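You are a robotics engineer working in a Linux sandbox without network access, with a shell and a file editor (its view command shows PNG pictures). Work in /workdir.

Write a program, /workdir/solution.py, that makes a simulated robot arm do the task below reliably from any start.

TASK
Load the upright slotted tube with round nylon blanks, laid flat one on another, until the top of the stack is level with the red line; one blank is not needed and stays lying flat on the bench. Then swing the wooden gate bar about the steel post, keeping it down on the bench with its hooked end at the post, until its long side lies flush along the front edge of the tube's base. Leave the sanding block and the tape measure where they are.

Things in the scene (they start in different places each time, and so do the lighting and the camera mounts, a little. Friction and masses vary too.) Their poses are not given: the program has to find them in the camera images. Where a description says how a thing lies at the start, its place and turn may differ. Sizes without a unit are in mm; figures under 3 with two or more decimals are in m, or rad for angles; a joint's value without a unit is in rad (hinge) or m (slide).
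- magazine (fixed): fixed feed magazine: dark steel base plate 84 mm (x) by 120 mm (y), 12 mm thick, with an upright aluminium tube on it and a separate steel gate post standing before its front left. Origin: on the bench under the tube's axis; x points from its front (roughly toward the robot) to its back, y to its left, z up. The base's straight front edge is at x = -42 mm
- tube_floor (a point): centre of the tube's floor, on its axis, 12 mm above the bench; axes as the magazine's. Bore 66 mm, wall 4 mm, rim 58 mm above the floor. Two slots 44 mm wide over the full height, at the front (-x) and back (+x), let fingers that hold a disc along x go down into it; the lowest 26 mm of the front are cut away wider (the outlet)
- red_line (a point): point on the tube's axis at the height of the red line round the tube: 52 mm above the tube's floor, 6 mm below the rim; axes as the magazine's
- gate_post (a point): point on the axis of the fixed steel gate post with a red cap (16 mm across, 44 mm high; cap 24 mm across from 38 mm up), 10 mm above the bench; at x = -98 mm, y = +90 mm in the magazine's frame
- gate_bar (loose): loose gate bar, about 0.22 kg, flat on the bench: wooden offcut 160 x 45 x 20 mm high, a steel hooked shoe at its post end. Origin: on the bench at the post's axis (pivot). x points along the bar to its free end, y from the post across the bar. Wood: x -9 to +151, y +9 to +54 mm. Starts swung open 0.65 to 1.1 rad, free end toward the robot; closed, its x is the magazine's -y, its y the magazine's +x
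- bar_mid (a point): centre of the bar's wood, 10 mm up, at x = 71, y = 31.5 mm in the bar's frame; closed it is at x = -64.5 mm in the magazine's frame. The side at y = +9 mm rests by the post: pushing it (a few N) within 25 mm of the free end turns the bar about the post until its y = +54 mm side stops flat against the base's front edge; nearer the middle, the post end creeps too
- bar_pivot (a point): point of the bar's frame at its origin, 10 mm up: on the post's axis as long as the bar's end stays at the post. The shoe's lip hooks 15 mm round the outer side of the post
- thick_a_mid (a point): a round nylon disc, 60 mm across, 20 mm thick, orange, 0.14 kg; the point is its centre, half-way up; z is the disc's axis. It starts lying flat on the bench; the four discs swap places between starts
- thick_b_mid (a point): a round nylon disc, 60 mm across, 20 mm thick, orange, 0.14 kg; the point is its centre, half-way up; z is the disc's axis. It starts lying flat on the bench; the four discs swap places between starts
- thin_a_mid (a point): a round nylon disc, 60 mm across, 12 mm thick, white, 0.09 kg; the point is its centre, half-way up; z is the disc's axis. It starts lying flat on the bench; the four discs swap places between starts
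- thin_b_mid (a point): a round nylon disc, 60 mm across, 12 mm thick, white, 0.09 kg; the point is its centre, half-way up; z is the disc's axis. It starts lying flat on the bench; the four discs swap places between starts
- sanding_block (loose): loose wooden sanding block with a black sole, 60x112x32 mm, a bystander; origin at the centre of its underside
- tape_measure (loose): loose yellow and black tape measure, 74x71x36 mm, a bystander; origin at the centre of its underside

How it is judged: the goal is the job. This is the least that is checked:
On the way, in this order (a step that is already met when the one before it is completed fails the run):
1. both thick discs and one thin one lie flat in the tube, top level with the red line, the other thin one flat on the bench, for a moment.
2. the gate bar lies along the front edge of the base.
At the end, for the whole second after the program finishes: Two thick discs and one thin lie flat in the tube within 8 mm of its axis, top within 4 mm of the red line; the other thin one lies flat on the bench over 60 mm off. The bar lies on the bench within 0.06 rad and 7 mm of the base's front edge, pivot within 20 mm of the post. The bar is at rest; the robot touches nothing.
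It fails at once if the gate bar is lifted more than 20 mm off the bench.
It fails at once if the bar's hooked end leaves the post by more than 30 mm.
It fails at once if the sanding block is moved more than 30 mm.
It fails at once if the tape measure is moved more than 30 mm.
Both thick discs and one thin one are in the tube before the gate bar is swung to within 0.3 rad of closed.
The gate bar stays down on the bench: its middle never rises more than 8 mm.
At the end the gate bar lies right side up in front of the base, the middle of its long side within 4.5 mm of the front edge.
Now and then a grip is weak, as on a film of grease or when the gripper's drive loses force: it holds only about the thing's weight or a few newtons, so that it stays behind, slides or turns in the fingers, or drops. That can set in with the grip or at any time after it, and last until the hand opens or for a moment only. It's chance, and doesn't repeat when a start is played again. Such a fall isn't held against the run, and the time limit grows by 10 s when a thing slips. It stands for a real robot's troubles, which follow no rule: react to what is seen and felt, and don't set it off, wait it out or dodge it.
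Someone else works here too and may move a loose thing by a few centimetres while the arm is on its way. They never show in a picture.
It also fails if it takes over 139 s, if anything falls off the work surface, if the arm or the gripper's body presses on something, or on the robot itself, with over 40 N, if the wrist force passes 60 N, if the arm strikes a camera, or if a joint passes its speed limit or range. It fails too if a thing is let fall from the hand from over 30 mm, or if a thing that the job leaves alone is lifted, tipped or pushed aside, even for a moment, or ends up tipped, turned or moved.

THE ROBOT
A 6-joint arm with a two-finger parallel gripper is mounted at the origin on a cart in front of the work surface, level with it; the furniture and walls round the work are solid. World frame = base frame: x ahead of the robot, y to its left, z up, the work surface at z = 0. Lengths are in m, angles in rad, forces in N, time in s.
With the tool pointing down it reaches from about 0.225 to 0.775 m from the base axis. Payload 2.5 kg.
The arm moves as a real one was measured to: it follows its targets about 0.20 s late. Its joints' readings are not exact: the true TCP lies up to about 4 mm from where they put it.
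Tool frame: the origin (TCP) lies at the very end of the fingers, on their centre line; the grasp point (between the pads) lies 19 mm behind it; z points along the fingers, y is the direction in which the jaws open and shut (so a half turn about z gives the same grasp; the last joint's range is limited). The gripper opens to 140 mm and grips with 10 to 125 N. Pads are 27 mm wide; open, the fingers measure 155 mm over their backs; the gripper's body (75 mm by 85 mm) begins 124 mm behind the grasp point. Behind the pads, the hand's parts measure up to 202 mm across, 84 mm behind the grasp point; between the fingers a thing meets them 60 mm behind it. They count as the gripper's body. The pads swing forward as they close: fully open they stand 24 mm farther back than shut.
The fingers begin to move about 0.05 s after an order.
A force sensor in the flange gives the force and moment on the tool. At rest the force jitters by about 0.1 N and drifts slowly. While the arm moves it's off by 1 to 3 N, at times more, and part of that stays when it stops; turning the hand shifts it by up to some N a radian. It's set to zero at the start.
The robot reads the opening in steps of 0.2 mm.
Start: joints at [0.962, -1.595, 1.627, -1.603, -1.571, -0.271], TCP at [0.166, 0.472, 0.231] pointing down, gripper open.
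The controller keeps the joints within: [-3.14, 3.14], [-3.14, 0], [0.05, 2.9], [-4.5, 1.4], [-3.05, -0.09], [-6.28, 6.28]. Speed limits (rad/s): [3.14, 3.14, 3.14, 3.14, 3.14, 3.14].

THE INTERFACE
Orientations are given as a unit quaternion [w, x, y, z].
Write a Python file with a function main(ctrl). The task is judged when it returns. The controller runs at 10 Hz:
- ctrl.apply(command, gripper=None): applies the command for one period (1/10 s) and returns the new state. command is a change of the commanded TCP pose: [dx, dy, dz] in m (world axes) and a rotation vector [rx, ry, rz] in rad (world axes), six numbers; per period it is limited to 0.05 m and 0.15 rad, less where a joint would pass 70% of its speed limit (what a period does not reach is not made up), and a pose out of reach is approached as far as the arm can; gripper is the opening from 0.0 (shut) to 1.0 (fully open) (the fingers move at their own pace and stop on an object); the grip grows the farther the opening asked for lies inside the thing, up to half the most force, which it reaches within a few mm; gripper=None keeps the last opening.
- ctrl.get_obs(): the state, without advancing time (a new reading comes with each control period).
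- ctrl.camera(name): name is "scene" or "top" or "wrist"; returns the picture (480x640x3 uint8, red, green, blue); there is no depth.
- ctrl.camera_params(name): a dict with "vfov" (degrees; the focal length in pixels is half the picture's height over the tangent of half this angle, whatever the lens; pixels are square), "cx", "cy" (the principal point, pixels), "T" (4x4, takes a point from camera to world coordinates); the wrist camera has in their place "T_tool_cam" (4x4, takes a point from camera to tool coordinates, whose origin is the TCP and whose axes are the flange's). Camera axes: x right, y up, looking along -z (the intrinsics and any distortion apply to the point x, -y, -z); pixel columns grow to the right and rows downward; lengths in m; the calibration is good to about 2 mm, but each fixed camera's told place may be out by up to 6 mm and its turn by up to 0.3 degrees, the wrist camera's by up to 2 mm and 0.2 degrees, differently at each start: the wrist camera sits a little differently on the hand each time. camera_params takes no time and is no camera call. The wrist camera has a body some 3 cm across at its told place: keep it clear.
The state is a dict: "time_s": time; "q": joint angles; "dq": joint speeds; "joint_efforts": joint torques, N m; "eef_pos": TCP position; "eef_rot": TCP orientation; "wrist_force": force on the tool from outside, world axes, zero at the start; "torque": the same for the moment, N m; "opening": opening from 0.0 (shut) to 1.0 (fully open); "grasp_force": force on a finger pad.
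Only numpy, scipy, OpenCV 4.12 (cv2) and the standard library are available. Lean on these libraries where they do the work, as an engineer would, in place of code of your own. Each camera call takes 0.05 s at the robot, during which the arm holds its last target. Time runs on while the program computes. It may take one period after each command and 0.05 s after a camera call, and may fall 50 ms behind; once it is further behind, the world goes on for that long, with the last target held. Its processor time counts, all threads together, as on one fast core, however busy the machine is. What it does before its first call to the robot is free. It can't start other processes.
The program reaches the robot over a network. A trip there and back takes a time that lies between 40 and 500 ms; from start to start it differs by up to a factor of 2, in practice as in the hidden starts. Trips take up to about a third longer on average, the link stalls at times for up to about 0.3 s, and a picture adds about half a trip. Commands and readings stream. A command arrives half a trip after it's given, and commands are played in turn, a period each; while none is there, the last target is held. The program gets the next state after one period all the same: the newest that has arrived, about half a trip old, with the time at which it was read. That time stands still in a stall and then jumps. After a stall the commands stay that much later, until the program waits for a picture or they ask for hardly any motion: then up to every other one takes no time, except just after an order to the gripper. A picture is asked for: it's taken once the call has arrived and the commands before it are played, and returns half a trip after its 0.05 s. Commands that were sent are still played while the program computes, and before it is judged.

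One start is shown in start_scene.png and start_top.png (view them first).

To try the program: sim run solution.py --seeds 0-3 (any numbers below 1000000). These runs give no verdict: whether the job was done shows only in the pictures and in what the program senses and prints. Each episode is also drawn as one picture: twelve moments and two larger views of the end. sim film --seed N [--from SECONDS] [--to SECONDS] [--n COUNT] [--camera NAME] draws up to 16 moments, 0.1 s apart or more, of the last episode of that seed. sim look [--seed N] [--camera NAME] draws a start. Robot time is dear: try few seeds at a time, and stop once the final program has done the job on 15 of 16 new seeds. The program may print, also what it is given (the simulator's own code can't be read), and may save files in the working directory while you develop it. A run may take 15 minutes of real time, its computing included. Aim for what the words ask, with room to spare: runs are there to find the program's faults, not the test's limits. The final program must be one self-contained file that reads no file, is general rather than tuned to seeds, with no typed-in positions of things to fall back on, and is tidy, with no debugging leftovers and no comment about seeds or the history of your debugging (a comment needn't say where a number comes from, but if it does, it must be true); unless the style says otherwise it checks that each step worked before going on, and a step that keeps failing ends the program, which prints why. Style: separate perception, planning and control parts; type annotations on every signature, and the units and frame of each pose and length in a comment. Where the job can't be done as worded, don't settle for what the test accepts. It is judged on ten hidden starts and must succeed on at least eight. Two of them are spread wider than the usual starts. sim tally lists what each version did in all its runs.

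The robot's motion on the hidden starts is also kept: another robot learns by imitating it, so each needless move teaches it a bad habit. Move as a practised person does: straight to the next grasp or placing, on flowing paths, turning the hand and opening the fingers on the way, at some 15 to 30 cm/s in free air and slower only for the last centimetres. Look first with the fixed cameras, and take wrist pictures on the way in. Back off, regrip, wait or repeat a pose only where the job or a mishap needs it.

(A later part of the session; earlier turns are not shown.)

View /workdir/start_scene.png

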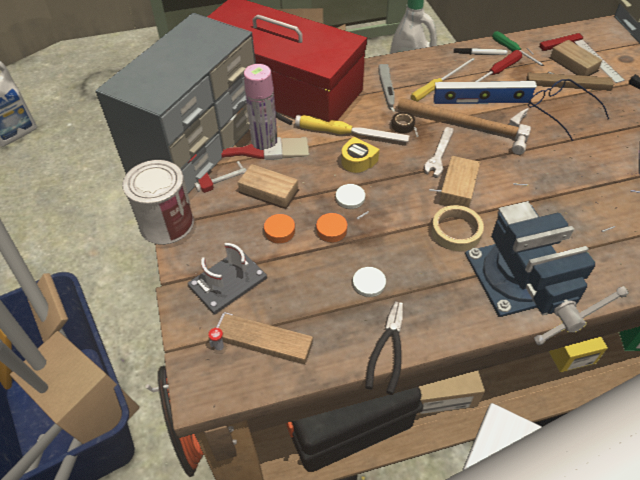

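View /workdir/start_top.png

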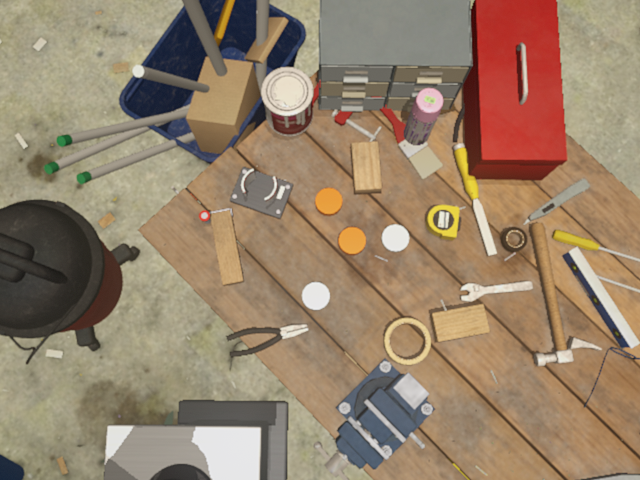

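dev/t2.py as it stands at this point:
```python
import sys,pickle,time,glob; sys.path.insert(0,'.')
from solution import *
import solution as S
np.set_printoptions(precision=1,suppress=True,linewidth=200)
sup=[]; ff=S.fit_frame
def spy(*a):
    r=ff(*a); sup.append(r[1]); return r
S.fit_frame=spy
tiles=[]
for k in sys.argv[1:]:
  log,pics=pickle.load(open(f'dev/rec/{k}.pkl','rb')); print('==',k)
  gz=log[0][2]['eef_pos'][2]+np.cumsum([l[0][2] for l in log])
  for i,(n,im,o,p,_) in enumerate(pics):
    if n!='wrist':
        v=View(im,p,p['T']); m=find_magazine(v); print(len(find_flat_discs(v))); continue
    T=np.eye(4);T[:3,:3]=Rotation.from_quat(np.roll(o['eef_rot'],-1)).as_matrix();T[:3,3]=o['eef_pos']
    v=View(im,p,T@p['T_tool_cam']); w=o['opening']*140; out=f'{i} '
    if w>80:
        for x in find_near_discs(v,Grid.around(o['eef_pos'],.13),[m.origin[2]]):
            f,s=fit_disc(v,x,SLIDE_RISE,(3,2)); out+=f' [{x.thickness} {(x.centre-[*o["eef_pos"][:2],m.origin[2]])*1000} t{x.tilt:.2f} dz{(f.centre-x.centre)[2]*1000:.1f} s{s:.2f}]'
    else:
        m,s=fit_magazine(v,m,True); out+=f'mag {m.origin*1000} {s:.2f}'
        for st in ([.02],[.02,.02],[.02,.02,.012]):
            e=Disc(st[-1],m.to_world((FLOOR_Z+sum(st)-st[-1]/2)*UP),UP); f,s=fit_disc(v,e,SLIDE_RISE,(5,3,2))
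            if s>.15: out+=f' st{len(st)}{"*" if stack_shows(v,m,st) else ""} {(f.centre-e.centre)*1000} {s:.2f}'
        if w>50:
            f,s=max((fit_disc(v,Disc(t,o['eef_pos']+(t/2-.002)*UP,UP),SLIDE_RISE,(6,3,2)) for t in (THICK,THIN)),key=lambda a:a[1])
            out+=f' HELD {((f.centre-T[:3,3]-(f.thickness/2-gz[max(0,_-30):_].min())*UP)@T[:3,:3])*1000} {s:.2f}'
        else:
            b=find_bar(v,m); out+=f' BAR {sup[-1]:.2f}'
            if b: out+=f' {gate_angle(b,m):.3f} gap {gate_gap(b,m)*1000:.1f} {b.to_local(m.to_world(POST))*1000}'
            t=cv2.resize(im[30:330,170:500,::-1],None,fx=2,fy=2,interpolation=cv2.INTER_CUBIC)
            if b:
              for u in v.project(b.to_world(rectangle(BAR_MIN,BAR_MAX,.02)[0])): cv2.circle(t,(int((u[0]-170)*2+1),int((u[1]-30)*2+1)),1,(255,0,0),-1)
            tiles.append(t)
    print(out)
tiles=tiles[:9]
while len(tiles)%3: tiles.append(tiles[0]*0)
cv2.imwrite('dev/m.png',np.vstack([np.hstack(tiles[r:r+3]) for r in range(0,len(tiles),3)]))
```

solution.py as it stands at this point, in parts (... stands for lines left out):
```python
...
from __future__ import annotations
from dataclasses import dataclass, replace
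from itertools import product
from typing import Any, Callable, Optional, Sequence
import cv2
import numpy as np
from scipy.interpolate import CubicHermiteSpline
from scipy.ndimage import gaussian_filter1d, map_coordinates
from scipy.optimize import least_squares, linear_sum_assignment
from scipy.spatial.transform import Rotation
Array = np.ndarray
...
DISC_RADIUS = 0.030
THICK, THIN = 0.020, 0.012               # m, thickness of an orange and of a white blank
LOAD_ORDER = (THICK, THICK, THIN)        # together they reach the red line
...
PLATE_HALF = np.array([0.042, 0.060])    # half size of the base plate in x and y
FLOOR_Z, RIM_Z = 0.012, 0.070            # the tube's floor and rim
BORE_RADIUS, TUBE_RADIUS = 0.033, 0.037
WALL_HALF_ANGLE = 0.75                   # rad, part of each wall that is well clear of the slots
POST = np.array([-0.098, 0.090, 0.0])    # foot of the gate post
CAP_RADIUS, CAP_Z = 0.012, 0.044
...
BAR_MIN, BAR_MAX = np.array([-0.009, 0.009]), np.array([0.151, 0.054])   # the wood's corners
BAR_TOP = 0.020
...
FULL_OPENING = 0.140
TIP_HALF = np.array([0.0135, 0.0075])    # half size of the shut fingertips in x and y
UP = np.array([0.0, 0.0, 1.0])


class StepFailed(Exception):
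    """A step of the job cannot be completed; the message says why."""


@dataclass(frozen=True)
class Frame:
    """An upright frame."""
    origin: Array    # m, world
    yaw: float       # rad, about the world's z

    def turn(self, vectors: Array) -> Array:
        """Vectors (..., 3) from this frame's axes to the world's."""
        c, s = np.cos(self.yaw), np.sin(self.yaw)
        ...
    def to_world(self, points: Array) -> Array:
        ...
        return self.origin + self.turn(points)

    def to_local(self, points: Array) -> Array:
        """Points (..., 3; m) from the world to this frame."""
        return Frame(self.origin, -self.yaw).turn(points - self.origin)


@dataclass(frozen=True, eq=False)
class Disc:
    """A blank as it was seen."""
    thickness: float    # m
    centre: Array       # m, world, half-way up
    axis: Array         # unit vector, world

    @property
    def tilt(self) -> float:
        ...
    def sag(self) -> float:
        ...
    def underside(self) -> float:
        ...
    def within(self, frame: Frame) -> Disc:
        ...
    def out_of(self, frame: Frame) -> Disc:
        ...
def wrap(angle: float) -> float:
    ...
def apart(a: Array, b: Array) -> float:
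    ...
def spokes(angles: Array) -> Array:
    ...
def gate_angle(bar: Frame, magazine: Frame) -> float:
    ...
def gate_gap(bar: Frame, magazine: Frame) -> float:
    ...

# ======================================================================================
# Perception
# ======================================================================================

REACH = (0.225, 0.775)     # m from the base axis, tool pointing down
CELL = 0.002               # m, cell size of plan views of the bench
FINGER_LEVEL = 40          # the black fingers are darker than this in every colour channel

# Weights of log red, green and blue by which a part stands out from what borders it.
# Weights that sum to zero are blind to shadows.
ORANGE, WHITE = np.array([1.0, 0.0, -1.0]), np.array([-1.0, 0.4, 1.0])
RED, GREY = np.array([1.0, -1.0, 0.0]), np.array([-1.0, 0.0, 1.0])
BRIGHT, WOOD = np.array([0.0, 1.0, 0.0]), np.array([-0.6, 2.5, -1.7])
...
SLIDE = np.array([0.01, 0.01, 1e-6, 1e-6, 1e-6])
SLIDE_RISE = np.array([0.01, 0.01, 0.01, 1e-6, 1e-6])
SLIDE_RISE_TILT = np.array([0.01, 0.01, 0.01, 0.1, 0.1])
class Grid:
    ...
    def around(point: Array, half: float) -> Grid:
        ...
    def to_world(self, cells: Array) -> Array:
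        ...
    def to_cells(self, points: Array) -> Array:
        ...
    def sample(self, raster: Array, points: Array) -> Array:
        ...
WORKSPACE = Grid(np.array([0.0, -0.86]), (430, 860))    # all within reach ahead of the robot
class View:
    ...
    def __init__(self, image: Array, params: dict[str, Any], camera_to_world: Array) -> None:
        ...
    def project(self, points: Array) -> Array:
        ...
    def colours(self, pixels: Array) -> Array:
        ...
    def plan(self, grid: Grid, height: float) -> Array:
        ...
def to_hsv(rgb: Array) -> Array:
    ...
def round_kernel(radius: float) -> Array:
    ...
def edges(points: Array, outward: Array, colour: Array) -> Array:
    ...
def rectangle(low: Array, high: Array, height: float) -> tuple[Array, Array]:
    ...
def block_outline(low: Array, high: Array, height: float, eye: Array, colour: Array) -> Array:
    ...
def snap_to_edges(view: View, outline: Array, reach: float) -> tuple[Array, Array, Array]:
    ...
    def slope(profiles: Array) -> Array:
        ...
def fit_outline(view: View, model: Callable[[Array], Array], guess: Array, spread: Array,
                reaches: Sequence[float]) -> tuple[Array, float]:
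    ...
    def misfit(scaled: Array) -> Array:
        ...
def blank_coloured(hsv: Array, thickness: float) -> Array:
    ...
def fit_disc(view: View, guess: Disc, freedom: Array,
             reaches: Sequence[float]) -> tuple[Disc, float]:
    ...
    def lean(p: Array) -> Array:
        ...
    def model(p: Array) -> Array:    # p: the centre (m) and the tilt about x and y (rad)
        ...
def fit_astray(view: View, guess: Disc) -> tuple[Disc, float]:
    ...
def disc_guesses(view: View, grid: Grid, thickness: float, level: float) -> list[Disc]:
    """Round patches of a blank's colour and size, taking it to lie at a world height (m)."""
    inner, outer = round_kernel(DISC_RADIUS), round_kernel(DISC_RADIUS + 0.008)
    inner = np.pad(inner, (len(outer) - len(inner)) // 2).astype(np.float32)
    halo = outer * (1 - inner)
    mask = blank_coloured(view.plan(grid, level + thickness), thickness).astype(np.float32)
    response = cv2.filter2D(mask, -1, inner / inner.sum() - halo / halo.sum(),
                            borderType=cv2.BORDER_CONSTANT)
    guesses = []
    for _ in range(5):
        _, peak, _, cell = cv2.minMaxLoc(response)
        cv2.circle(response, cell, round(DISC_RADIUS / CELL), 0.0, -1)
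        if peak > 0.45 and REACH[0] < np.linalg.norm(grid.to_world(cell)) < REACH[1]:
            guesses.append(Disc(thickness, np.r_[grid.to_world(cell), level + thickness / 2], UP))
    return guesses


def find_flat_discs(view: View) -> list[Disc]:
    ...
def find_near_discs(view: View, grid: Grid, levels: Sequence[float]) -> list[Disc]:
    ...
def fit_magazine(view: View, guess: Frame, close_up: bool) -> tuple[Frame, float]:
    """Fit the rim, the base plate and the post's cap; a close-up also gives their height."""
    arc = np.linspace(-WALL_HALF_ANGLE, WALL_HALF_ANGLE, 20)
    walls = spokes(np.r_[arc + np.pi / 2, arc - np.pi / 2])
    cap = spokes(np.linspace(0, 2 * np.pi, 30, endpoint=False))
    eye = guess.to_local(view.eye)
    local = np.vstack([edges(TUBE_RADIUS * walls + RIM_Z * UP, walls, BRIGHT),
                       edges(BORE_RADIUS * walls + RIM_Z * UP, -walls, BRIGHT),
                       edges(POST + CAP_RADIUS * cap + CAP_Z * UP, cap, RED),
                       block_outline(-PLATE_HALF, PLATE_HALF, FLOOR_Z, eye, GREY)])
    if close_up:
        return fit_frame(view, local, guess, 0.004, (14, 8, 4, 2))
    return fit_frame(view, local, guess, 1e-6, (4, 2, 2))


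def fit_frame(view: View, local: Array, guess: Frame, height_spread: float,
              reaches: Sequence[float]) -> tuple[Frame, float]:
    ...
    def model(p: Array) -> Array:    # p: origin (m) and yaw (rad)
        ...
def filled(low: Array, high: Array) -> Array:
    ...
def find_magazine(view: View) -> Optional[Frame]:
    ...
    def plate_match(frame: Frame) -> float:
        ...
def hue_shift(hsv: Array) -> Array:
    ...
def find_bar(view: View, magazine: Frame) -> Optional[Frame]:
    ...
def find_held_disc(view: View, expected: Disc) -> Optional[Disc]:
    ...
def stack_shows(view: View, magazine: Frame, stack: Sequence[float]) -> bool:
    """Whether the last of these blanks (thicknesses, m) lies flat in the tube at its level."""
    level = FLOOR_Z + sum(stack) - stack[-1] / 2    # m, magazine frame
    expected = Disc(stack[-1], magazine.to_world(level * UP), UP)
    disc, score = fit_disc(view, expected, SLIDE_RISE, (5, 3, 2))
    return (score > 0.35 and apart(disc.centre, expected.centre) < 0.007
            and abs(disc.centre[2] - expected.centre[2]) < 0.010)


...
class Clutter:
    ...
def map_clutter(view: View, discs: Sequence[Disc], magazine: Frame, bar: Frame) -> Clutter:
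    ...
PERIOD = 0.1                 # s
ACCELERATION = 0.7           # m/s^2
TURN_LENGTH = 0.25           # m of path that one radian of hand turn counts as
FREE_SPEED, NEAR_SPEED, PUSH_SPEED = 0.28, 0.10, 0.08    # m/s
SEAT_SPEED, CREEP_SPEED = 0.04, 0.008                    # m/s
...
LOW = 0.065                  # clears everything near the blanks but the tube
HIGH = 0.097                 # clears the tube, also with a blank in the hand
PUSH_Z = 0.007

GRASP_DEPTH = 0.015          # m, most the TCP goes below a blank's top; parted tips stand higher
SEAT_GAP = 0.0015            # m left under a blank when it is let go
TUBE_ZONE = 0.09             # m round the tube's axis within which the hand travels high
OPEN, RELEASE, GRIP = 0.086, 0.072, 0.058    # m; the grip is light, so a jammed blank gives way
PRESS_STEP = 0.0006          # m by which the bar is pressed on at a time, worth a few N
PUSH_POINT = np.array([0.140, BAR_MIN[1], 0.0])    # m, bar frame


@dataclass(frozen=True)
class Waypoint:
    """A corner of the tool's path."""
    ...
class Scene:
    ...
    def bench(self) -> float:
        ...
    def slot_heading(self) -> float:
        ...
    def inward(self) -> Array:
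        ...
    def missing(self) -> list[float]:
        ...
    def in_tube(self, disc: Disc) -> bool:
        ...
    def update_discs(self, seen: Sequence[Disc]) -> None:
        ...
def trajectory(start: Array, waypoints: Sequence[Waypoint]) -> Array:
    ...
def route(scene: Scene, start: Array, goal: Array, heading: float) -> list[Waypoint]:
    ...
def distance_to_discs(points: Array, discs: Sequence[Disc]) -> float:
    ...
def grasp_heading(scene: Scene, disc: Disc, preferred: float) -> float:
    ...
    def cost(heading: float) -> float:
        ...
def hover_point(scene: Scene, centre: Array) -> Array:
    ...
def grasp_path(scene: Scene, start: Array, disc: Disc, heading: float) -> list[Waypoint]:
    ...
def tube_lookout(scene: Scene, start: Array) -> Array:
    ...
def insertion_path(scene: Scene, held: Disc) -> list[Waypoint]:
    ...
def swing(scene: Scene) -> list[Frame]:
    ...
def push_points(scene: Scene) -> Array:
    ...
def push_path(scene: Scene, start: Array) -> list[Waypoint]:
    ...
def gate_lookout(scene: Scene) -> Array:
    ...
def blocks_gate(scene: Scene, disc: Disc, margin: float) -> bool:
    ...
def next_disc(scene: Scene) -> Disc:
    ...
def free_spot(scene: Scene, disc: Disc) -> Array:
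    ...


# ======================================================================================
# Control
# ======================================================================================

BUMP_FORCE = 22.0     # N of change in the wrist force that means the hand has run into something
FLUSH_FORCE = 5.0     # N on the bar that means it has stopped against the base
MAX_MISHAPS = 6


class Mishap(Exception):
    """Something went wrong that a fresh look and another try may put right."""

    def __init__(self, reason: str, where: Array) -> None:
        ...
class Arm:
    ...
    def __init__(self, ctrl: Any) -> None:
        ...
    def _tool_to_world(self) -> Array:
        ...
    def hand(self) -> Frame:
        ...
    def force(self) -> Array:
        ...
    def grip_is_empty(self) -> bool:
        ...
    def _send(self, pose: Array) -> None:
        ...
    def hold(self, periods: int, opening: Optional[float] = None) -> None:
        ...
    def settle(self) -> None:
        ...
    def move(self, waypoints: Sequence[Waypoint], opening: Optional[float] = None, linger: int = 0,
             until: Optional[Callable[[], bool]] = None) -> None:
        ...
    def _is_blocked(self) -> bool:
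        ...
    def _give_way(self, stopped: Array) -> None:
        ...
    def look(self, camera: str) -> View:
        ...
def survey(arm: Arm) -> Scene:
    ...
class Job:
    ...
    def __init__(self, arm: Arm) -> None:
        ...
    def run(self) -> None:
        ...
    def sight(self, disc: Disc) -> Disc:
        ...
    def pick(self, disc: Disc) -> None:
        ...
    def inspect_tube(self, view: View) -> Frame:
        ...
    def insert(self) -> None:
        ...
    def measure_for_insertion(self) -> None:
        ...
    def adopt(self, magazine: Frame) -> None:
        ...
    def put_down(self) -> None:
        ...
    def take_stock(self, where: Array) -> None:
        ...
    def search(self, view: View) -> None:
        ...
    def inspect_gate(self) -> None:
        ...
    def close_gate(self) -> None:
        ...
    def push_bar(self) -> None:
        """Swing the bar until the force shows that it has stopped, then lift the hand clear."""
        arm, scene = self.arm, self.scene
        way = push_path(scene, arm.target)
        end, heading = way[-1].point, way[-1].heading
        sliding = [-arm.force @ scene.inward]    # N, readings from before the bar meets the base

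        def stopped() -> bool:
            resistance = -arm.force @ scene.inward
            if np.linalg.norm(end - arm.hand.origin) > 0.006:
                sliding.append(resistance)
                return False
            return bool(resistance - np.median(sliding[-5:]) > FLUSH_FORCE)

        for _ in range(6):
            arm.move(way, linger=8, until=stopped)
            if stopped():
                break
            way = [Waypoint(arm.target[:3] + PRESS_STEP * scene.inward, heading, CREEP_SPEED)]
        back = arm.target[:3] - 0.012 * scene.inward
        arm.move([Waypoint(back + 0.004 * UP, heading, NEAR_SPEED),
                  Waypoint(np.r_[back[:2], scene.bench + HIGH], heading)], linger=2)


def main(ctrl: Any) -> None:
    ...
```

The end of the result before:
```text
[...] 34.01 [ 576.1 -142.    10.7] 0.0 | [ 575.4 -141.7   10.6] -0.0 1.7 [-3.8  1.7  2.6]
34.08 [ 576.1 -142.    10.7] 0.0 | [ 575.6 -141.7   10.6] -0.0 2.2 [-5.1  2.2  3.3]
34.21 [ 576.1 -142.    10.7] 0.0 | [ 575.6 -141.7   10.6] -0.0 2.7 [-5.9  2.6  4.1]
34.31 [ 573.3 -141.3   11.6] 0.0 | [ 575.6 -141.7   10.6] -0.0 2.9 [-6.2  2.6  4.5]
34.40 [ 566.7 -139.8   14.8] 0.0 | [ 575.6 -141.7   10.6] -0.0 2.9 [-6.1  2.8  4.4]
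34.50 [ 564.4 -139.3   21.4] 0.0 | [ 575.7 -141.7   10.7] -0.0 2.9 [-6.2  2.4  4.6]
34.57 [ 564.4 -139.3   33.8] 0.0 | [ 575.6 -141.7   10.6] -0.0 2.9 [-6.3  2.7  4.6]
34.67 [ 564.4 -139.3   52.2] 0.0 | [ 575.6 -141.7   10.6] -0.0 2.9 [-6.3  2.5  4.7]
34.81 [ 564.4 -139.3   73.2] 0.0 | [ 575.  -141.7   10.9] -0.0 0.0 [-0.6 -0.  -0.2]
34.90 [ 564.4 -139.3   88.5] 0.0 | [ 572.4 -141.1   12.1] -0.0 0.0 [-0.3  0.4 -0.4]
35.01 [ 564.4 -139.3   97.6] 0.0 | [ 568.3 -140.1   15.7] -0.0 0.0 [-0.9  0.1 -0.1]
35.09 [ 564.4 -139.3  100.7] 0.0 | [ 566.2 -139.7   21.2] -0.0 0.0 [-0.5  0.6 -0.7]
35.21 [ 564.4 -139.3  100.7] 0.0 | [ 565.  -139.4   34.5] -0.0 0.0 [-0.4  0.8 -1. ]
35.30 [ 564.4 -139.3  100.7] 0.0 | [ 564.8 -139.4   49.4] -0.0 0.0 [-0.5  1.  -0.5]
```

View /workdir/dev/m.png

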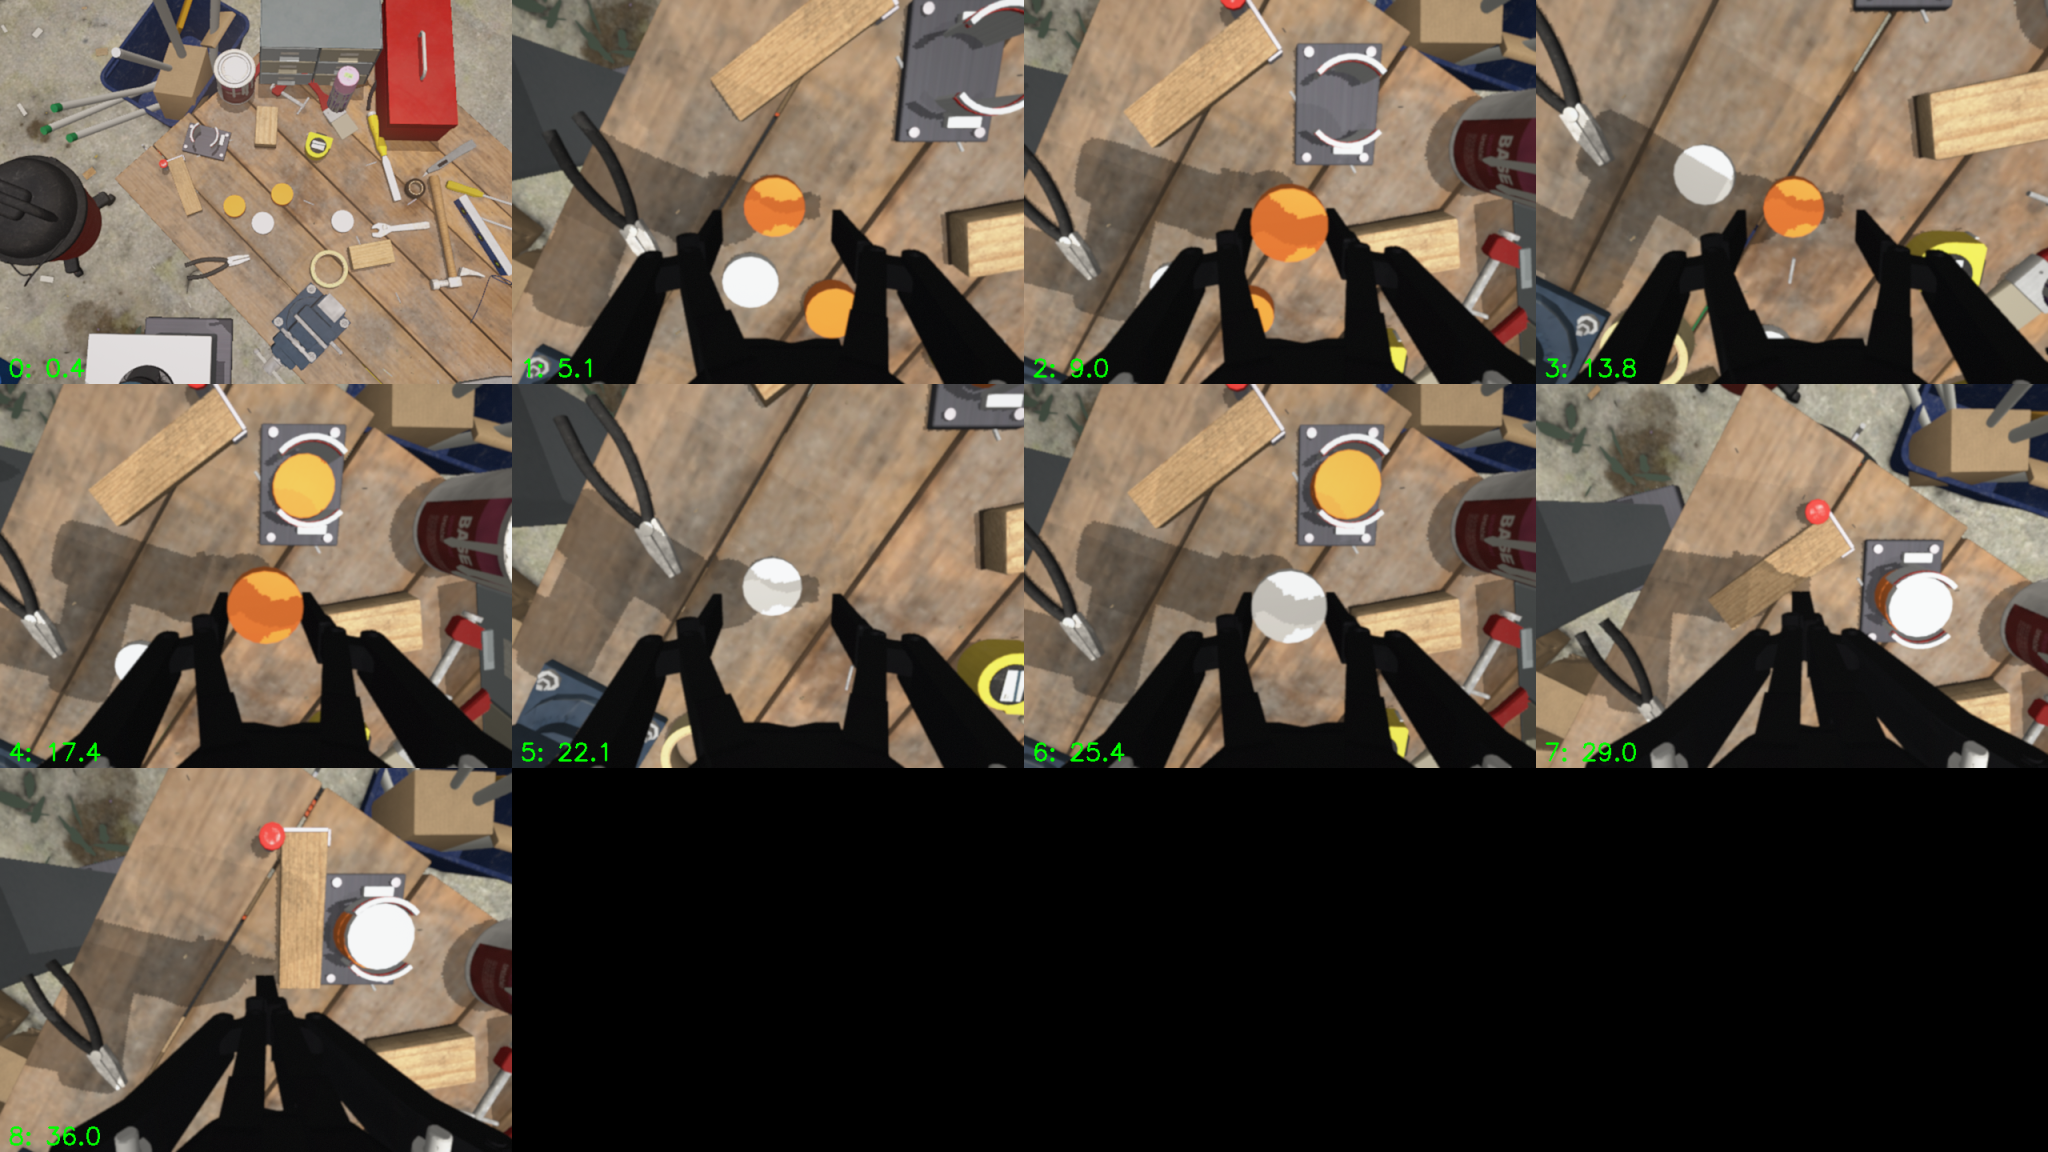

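```bash
cd /workdir; cat > dev/t3.py <<'E'
import sys,pickle,glob; sys.path.insert(0,'.')
from solution import *
import solution as S
np.set_printoptions(precision=2,suppress=True,linewidth=200)
ff=S.fit_frame; L=[]
def spy(v,l,*a): L.append(l); return ff(v,l,*a)
S.fit_frame=spy
for k in sorted(glob.glob('dev/rec/*.pkl')):
  log,pics=pickle.load(open(k,'rb'))
  for i,(n,im,o,p,_) in enumerate(pics):
    if n!='wrist': m=find_magazine(View(im,p,p['T'])); continue
    if not 50<o['opening']*140<65: continue
    T=np.eye(4);T[:3,:3]=Rotation.from_quat(np.roll(o['eef_rot'],-1)).as_matrix();T[:3,3]=o['eef_pos']
    v=View(im,p,T@p['T_tool_cam']); m,s=fit_magazine(v,m,True); l=L[-1]
    w=np.hstack([m.to_world(l[:,:3]),m.turn(l[:,3:6]),l[:,6:]]); t,nr,f=snap_to_edges(v,w,2.5); r=((t-v.project(w[:,:3]))*nr).sum(1)
    print(k,m.origin*1000,'rim',ff(v,l[:80],m,.01,(2,2))[0].origin*1000,'plate',ff(v,l[110:],m,.01,(2,2))[0].origin*1000,np.array([np.median(r[a:b][f[a:b]]) for a,b in ((0,40),(40,80),(110,139),(139,168),(168,188),(188,208))]))
    break
cv2.imwrite('dev/z.png',cv2.resize(im[40:340,270:480,::-1],None,fx=4,fy=4,interpolation=cv2.INTER_CUBIC))
E
python3 dev/t3.py
```

View /workdir/dev/z.png

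```text
dev/rec/12455.pkl [ 612.34 -147.45    2.05] rim [ 613.03 -147.1    -0.41] plate [ 612.29 -147.52    2.26] [ 1.75  0.62  0.25  0.25  0.   -0.25]
dev/rec/62145.pkl [ 654.12 -152.72    2.5 ] rim [ 653.26 -152.83    2.7 ] plate [ 654.16 -152.67    2.45] [ 1.25  0.5   0.    0.25 -0.25  0.  ]
dev/rec/79476.pkl [ 676.87 -127.69    3.69] rim [ 676.8  -127.47    3.78] plate [ 676.75 -127.78    4.09] [1.   0.25 0.25 0.25 0.   0.  ]
dev/rec/80296.pkl [ 628.7  -139.36    0.55] rim [ 628.81 -139.23   -0.17] plate [ 628.61 -139.45    0.82] [1.   0.37 0.   0.   0.25 0.  ]
dev/rec/90222.pkl [ 636.74 -113.94    2.14] rim [ 636.77 -113.88    1.38] plate [ 636.58 -114.02    3.02] [1.13 0.25 0.25 0.25 0.12 0.  ]
dev/rec/99419.pkl [ 676.74 -220.92    1.77] rim [ 676.81 -220.82    0.93] plate [ 676.66 -220.94    2.44] [1.13 0.5  0.25 0.25 0.   0.25]
```

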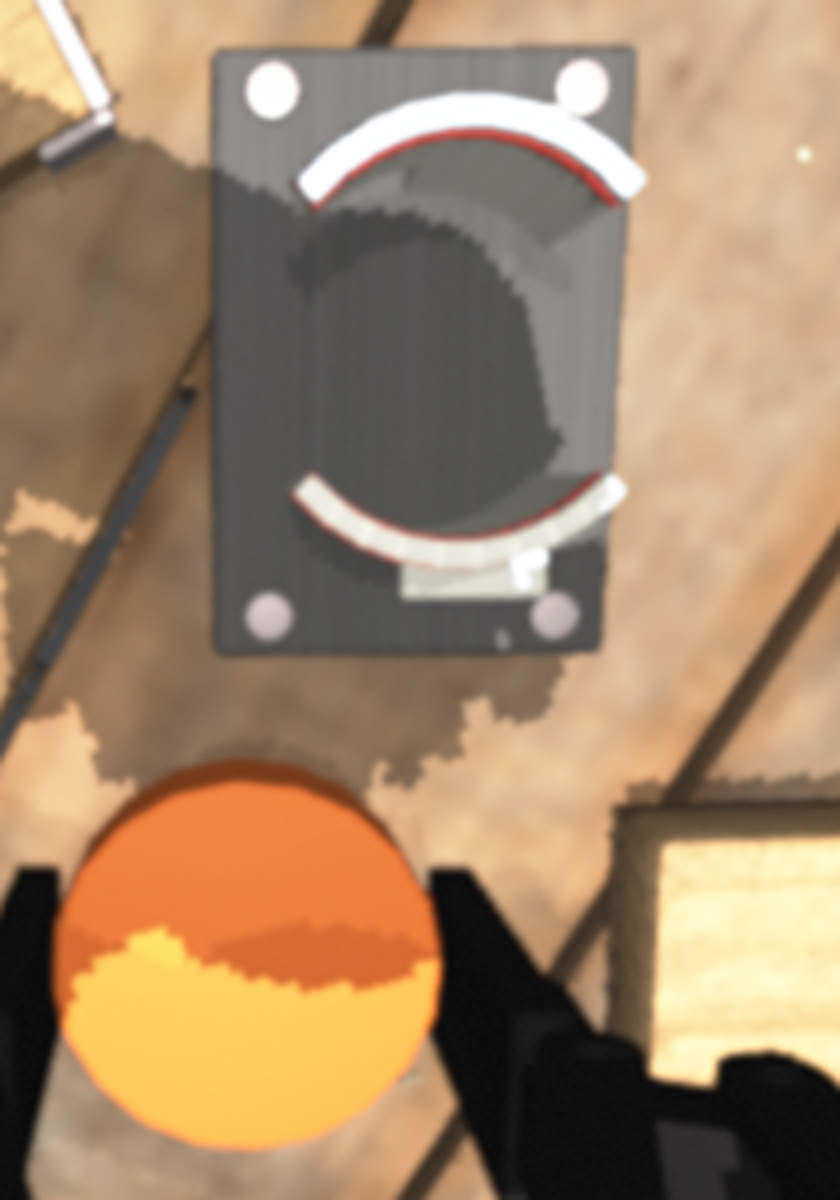

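```bash
cd /workdir; python3 - <<'E'
s=open('solution.py').read()
def between(a,b,new):
    global s
    i=s.index(a); j=s.index(b,i); s=s[:i]+new+s[j:]
def rep(a,b):
    global s
    assert a in s,a
    s=s.replace(a,b)
rep('''    if close_up:
        return fit_frame''','''    local[:, :3] += EDGE_SWELL * local[:, 3:6]
    if close_up:
        return fit_frame''')
rep("FINGER_LEVEL = 40","EDGE_SWELL = 0.0004        # m by which the magazine's edges look wider than they are\nFINGER_LEVEL = 40")
between("    disc, score = fit_disc(view, expected, SLIDE_RISE, (5, 3, 2))","\n\n@dataclass",'''    disc, score = fit_disc(view, expected, SLIDE, (5, 3, 2))
    rival, rival_score = fit_disc(view, expected, SLIDE_RISE, (8, 4, 2))
    elsewhere = rival_score > score + 0.15 and abs(rival.centre[2] - expected.centre[2]) > 0.01
    return score > 0.3 and apart(disc.centre, expected.centre) < 0.0065 and not elsewhere
''')
rep("PRESS_STEP = 0.0006          # m by which the bar is pressed on at a time, worth a few N","PRESS_STEP = 0.001           # m by which the bar is pressed on at a time, worth up to 10 N")
rep("FLUSH_FORCE = 5.0","FLUSH_FORCE = 3.0")
rep('''        for _ in range(6):
            arm.move(way, linger=8''','''        for _ in range(5):
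            arm.move(way, linger=8''')
open('solution.py','w').write(s)
t=open('dev/t2.py').read()
t=t.replace("f,s=fit_disc(v,e,SLIDE_RISE,(5,3,2))","f,s=fit_disc(v,e,SLIDE,(5,3,2))")
open('dev/t2.py','w').write(t)
E
python3 dev/t2.py 90222 12455 80296 99419 79476 | grep -E 'mag|=='
cat > dev/inject.py <<'E'

# ---- development only: open the fingers for a moment to imitate a drop ----
_job=[]; _ji=Job.__init__
def _init(s,a): _ji(s,a); _job.append(s)
Job.__init__=_init
_ap=_Rec.apply; _st={'n':0}
def _apply(s,cmd,gripper=None):
    j=_job[0]; t=j.arm.target; r=apart(t,j.scene.magazine.origin); k=len(j.scene.stack)
    if j.arm.opening==GRIP and k in _DROPS and _DROPS[k](r,t[2]):
        del _DROPS[k]; _st['n']=1; print('INJECT',k,j.arm.state['time_s'],r,t)
    if _st['n']: _st['n']-=1; gripper=0.6
    return _ap(s,cmd,gripper)
_Rec.apply=_apply
E
cat > dev/inj.sh <<'E'
cd /workdir; (cat solution.py dev/tail.py dev/inject.py; echo "_DROPS=$2") > dev/dbg_inject.py; sim run dev/dbg_inject.py --seeds $1 | tee -a dev/runs.txt
E
bash dev/inj.sh 7 "{0:lambda r,z:r<.11 and z>.09, 1:lambda r,z:r<.01 and z<.092, 2:lambda r,z:r<.03}"
```

```text
== 90222
2 mag [ 636.6 -113.9    2.3] 0.84 st3 [ 0.1 -2.5  0. ] 0.38 HELD [ 1.4 -0.6 -0.1] 0.96
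4 mag [ 637.9 -111.8    2.8] 0.71 st1* [ 0.4  1.7 -0. ] 0.76 st2 [-0.2  0.6 -0. ] 0.31 HELD [ 0.6 -0.6  0.6] 0.96
6 mag [ 639.1 -113.6    2.9] 0.71 st1 [0.5 0.9 0. ] 0.35 st2* [-0.   1.1  0. ] 0.79 HELD [-0.1 -0.5  1.6] 0.93
7 mag [ 635.4 -113.3    2.8] 0.66 st3* [-0.2  0.4 -0. ] 0.54 BAR 0.61 0.905 gap 78.9 [-0.   0.6  0. ]
8 mag [ 636.3 -113.5    5.5] 0.65 st3* [ 0.3  1.  -0. ] 0.67 BAR 0.58 0.003 gap -0.3 [-0.3 -2.5  0. ]
== 12455
2 mag [ 612.4 -147.2    1.8] 0.70 st3 [0.1 2.7 0. ] 0.28 HELD [1.  0.9 0.7] 0.94
4 mag [ 614.3 -141.8    2.4] 0.72 st1* [0.3 0.4 0. ] 0.57 st2 [-0.4  0.1 -0. ] 0.22 HELD [0.4 0.9 0.9] 0.97
6 mag [ 617.2 -148.7    4.3] 0.70 st1 [0.5 0.5 0. ] 0.34 st2* [ 0.  -0.2  0. ] 0.72 HELD [-0.2  0.9  0.8] 0.93
7 mag [ 607.4 -145.4    2.5] 0.52 st3* [ 0.  -1.2  0. ] 0.62 BAR 0.73 1.025 gap 88.8 [0.3 0.6 0. ]
8 mag [ 612.3 -147.2    3.9] 0.62 st3* [ 0.7 -0.6  0. ] 0.50 BAR 0.68 -0.002 gap -0.1 [-0.4 -2.   0. ]
== 80296
2 mag [ 628.8 -139.3    0.4] 0.80 st3 [1.1 2.5 0. ] 0.26 HELD [-0.2  1.   4. ] 0.93
4 mag [ 629.5 -134.4    0.8] 0.81 st1* [-0.5  1.  -0. ] 1.00 st2 [ 1.1  1.3 -0. ] 0.28 HELD [-0.9  1.   3.6] 0.92
6 mag [ 630.  -134.7    2.1] 0.83 st1 [0.2 0.1 0. ] 0.35 st2* [-0.2  0.9 -0. ] 1.00 HELD [-1.6  1.   4.8] 0.72
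7 mag [ 624.7 -136.8    0.5] 0.62 st3* [ 0.   2.1 -0. ] 0.51 BAR 0.56 1.024 gap 87.3 [ 0.4 -1.7  0. ]
8 mag [ 628.5 -138.9    4.9] 0.59 st3* [ 0.3  2.3 -0. ] 0.72 BAR 0.59 0.003 gap 0.2 [ 0.2 -2.1  0. ]
== 99419
2 mag [ 676.8 -220.8    1.4] 0.85 HELD [0.4 1.4 0.7] 0.89
4 mag [ 683.3 -218.8    2. ] 0.80 st1* [ 0.2  0.4 -0. ] 0.71 st2 [-0.5 -0.2 -0. ] 0.29 HELD [-1.1  1.3  2.2] 0.85
6 mag [ 678.2 -217.5    4.7] 0.84 st1 [ 0.9 -0.5  0. ] 0.36 st2* [-0.1  0.3 -0. ] 1.00 HELD [-0.9  1.5  1.7] 0.89
7 mag [ 672.1 -218.3    1.2] 0.48 st3* [-0.3 -0.9  0. ] 0.71 BAR 0.08
8 mag [ 676.5 -220.5    4.5] 0.61 st3* [ 0.  -0.7  0. ] 0.71 BAR 0.58 0.004 gap -0.1 [ 0.  -2.4  0. ]
== 79476
2 mag [ 676.9 -127.6    3.7] 0.79 st3 [0.2 2.5 0. ] 0.27 HELD [0.4 1.6 0.5] 0.79
4 mag [ 680.2 -124.     5.1] 0.77 st1* [-0.4 -0.7 -0. ] 0.78 st2 [-0.4 -1.3 -0. ] 0.31 HELD [0.7 1.6 0.6] 0.83
6 mag [ 682.1 -124.8    4.7] 0.72 st1 [ 0.2 -0.5  0. ] 0.32 st2* [-0.8 -0.6 -0. ] 0.76 HELD [-0.7  1.7  1.6] 0.75
7 mag [ 672.9 -126.1    3.6] 0.63 st3* [-0.4  1.8 -0. ] 0.54 BAR 0.55 0.954 gap 81.8 [ 0.3 -1.1  0. ]
8 mag [ 676.7 -127.4    6.6] 0.59 st3* [-0.  2. -0.] 0.74 BAR 0.59 0.002 gap 0.1 [ 0.  -2.1  0. ]
seed 7: ran (62.36 s, 3.31 s of it while the program computed)
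  peaks (forces smoothed over 0.04 s; joint_speed as a share of its limit): {'wrist_N': 38.25, 'joint_speed': 0.28}
  printed:
       fit_magazine (array([ 0.6095, -0.0917, -0.    ]), -0.287, 0.94)
       find_bar (0.728, array([3.5418, 0.4389, 0.    ]))
       find_near_discs [(0.02, array([ 439.2, -282.1,   10. ]), 0.0)]
    INJECT 0 7.1667 0.10730809586211583 [ 0.538  -0.1717  0.0963  1.2839]
       fit_magazine (array([ 0.61  , -0.0928,  0.0022]), -0.287, 0.75)
    8.7 s: the blank slipped out of the fingers
       find_near_discs [(0.02, array([ 531. , -174.6,   12.2]), 0.0)]
       fit_magazine (array([ 0.6104, -0.0919,  0.0067]), -0.286, 0.74)
       find_held_disc (array([ 0.4878,  0.164 , -0.    ]), 0.0)
       find_near_discs [(0.02, array([ 518.9, -366.5,   12.2]), 0.0), (0.012, array([ 472. , -461.8,    8.2]), 0.0), (0.012, array([ 622.2, -362.4,    8.2]), 0.0)]
       fit_magazine (array([ 0.6112, -0.0886,  0.0027]), -0.287, 0.8)
       find_held_disc (array([ 0.6544,  0.8197, -0.    ]), 0.0)
    INJECT 1 21.7083 0.0010488922993922834 [ 0.6093 -0.0936  0.0847  1.2838]
    22.6 s: the blank slipped out of the fingers
    23.6 s: the hand ran into something
       find_near_discs [(0.02, array([613.6, -94.6,  23.1]), 0.0)]
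       find_near_discs [(0.02, array([613.6, -94.6,  23.1]), 0.0)]
       find_near_discs [(0.012, array([ 621.9, -362.3,    8.2]), 0.0)]
       fit_magazine (array([ 0.6095, -0.0878,  0.0019]), -0.287, 0.74)
    33.4 s: the last blank does not lie flat in the tube
       find_near_discs [(0.02, array([613.7, -93.2,  23.2]), 0.0), (0.012, array([ 586.9, -219.9,    8.2]), 0.0)]
       find_near_discs [(0.02, array([613.7, -93.2,  23.2]), 0.0), (0.012, array([ 586.9, -219.9,    8.2]), 0.0)]
       fit_magazine (array([ 0.6102, -0.0899,  0.0047]), -0.286, 0.78)
    42.4 s: the last blank does not lie flat in the tube
       find_near_discs [(0.02, array([614. , -93.2,  23.2]), 0.0), (0.012, array([ 565.7, -214.2,    8.2]), 0.0)]
       find_near_discs [(0.02, array([614. , -93.2,  23.2]), 0.0), (0.012, array([ 565.7, -214.2,    8.2]), 0.0)]
       fit_magazine (array([ 0.6109, -0.0895,  0.0054]), -0.286, 0.81)
    51.4 s: the last blank does not lie flat in the tube
       find_near_discs [(0.02, array([614.2, -93.4,  23.2]), 0.0), (0.012, array([ 550.2, -209.8,    8.2]), 0.0)]
       find_near_discs [(0.02, array([614.2, -93.4,  23.2]), 0.0), (0.012, array([ 550.2, -209.8,    8.2]), 0.0)]
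       fit_magazine (array([ 0.6114, -0.0892,  0.0055]), -0.287, 0.82)
    60.8 s: the last blank does not lie flat in the tube
    Stopped: too many mishaps; the last was that the last blank does not lie flat in the tube.
    rec 10193
seed 7 drawn, picture: /workdir/pics/film_14_7.png
1 run
```

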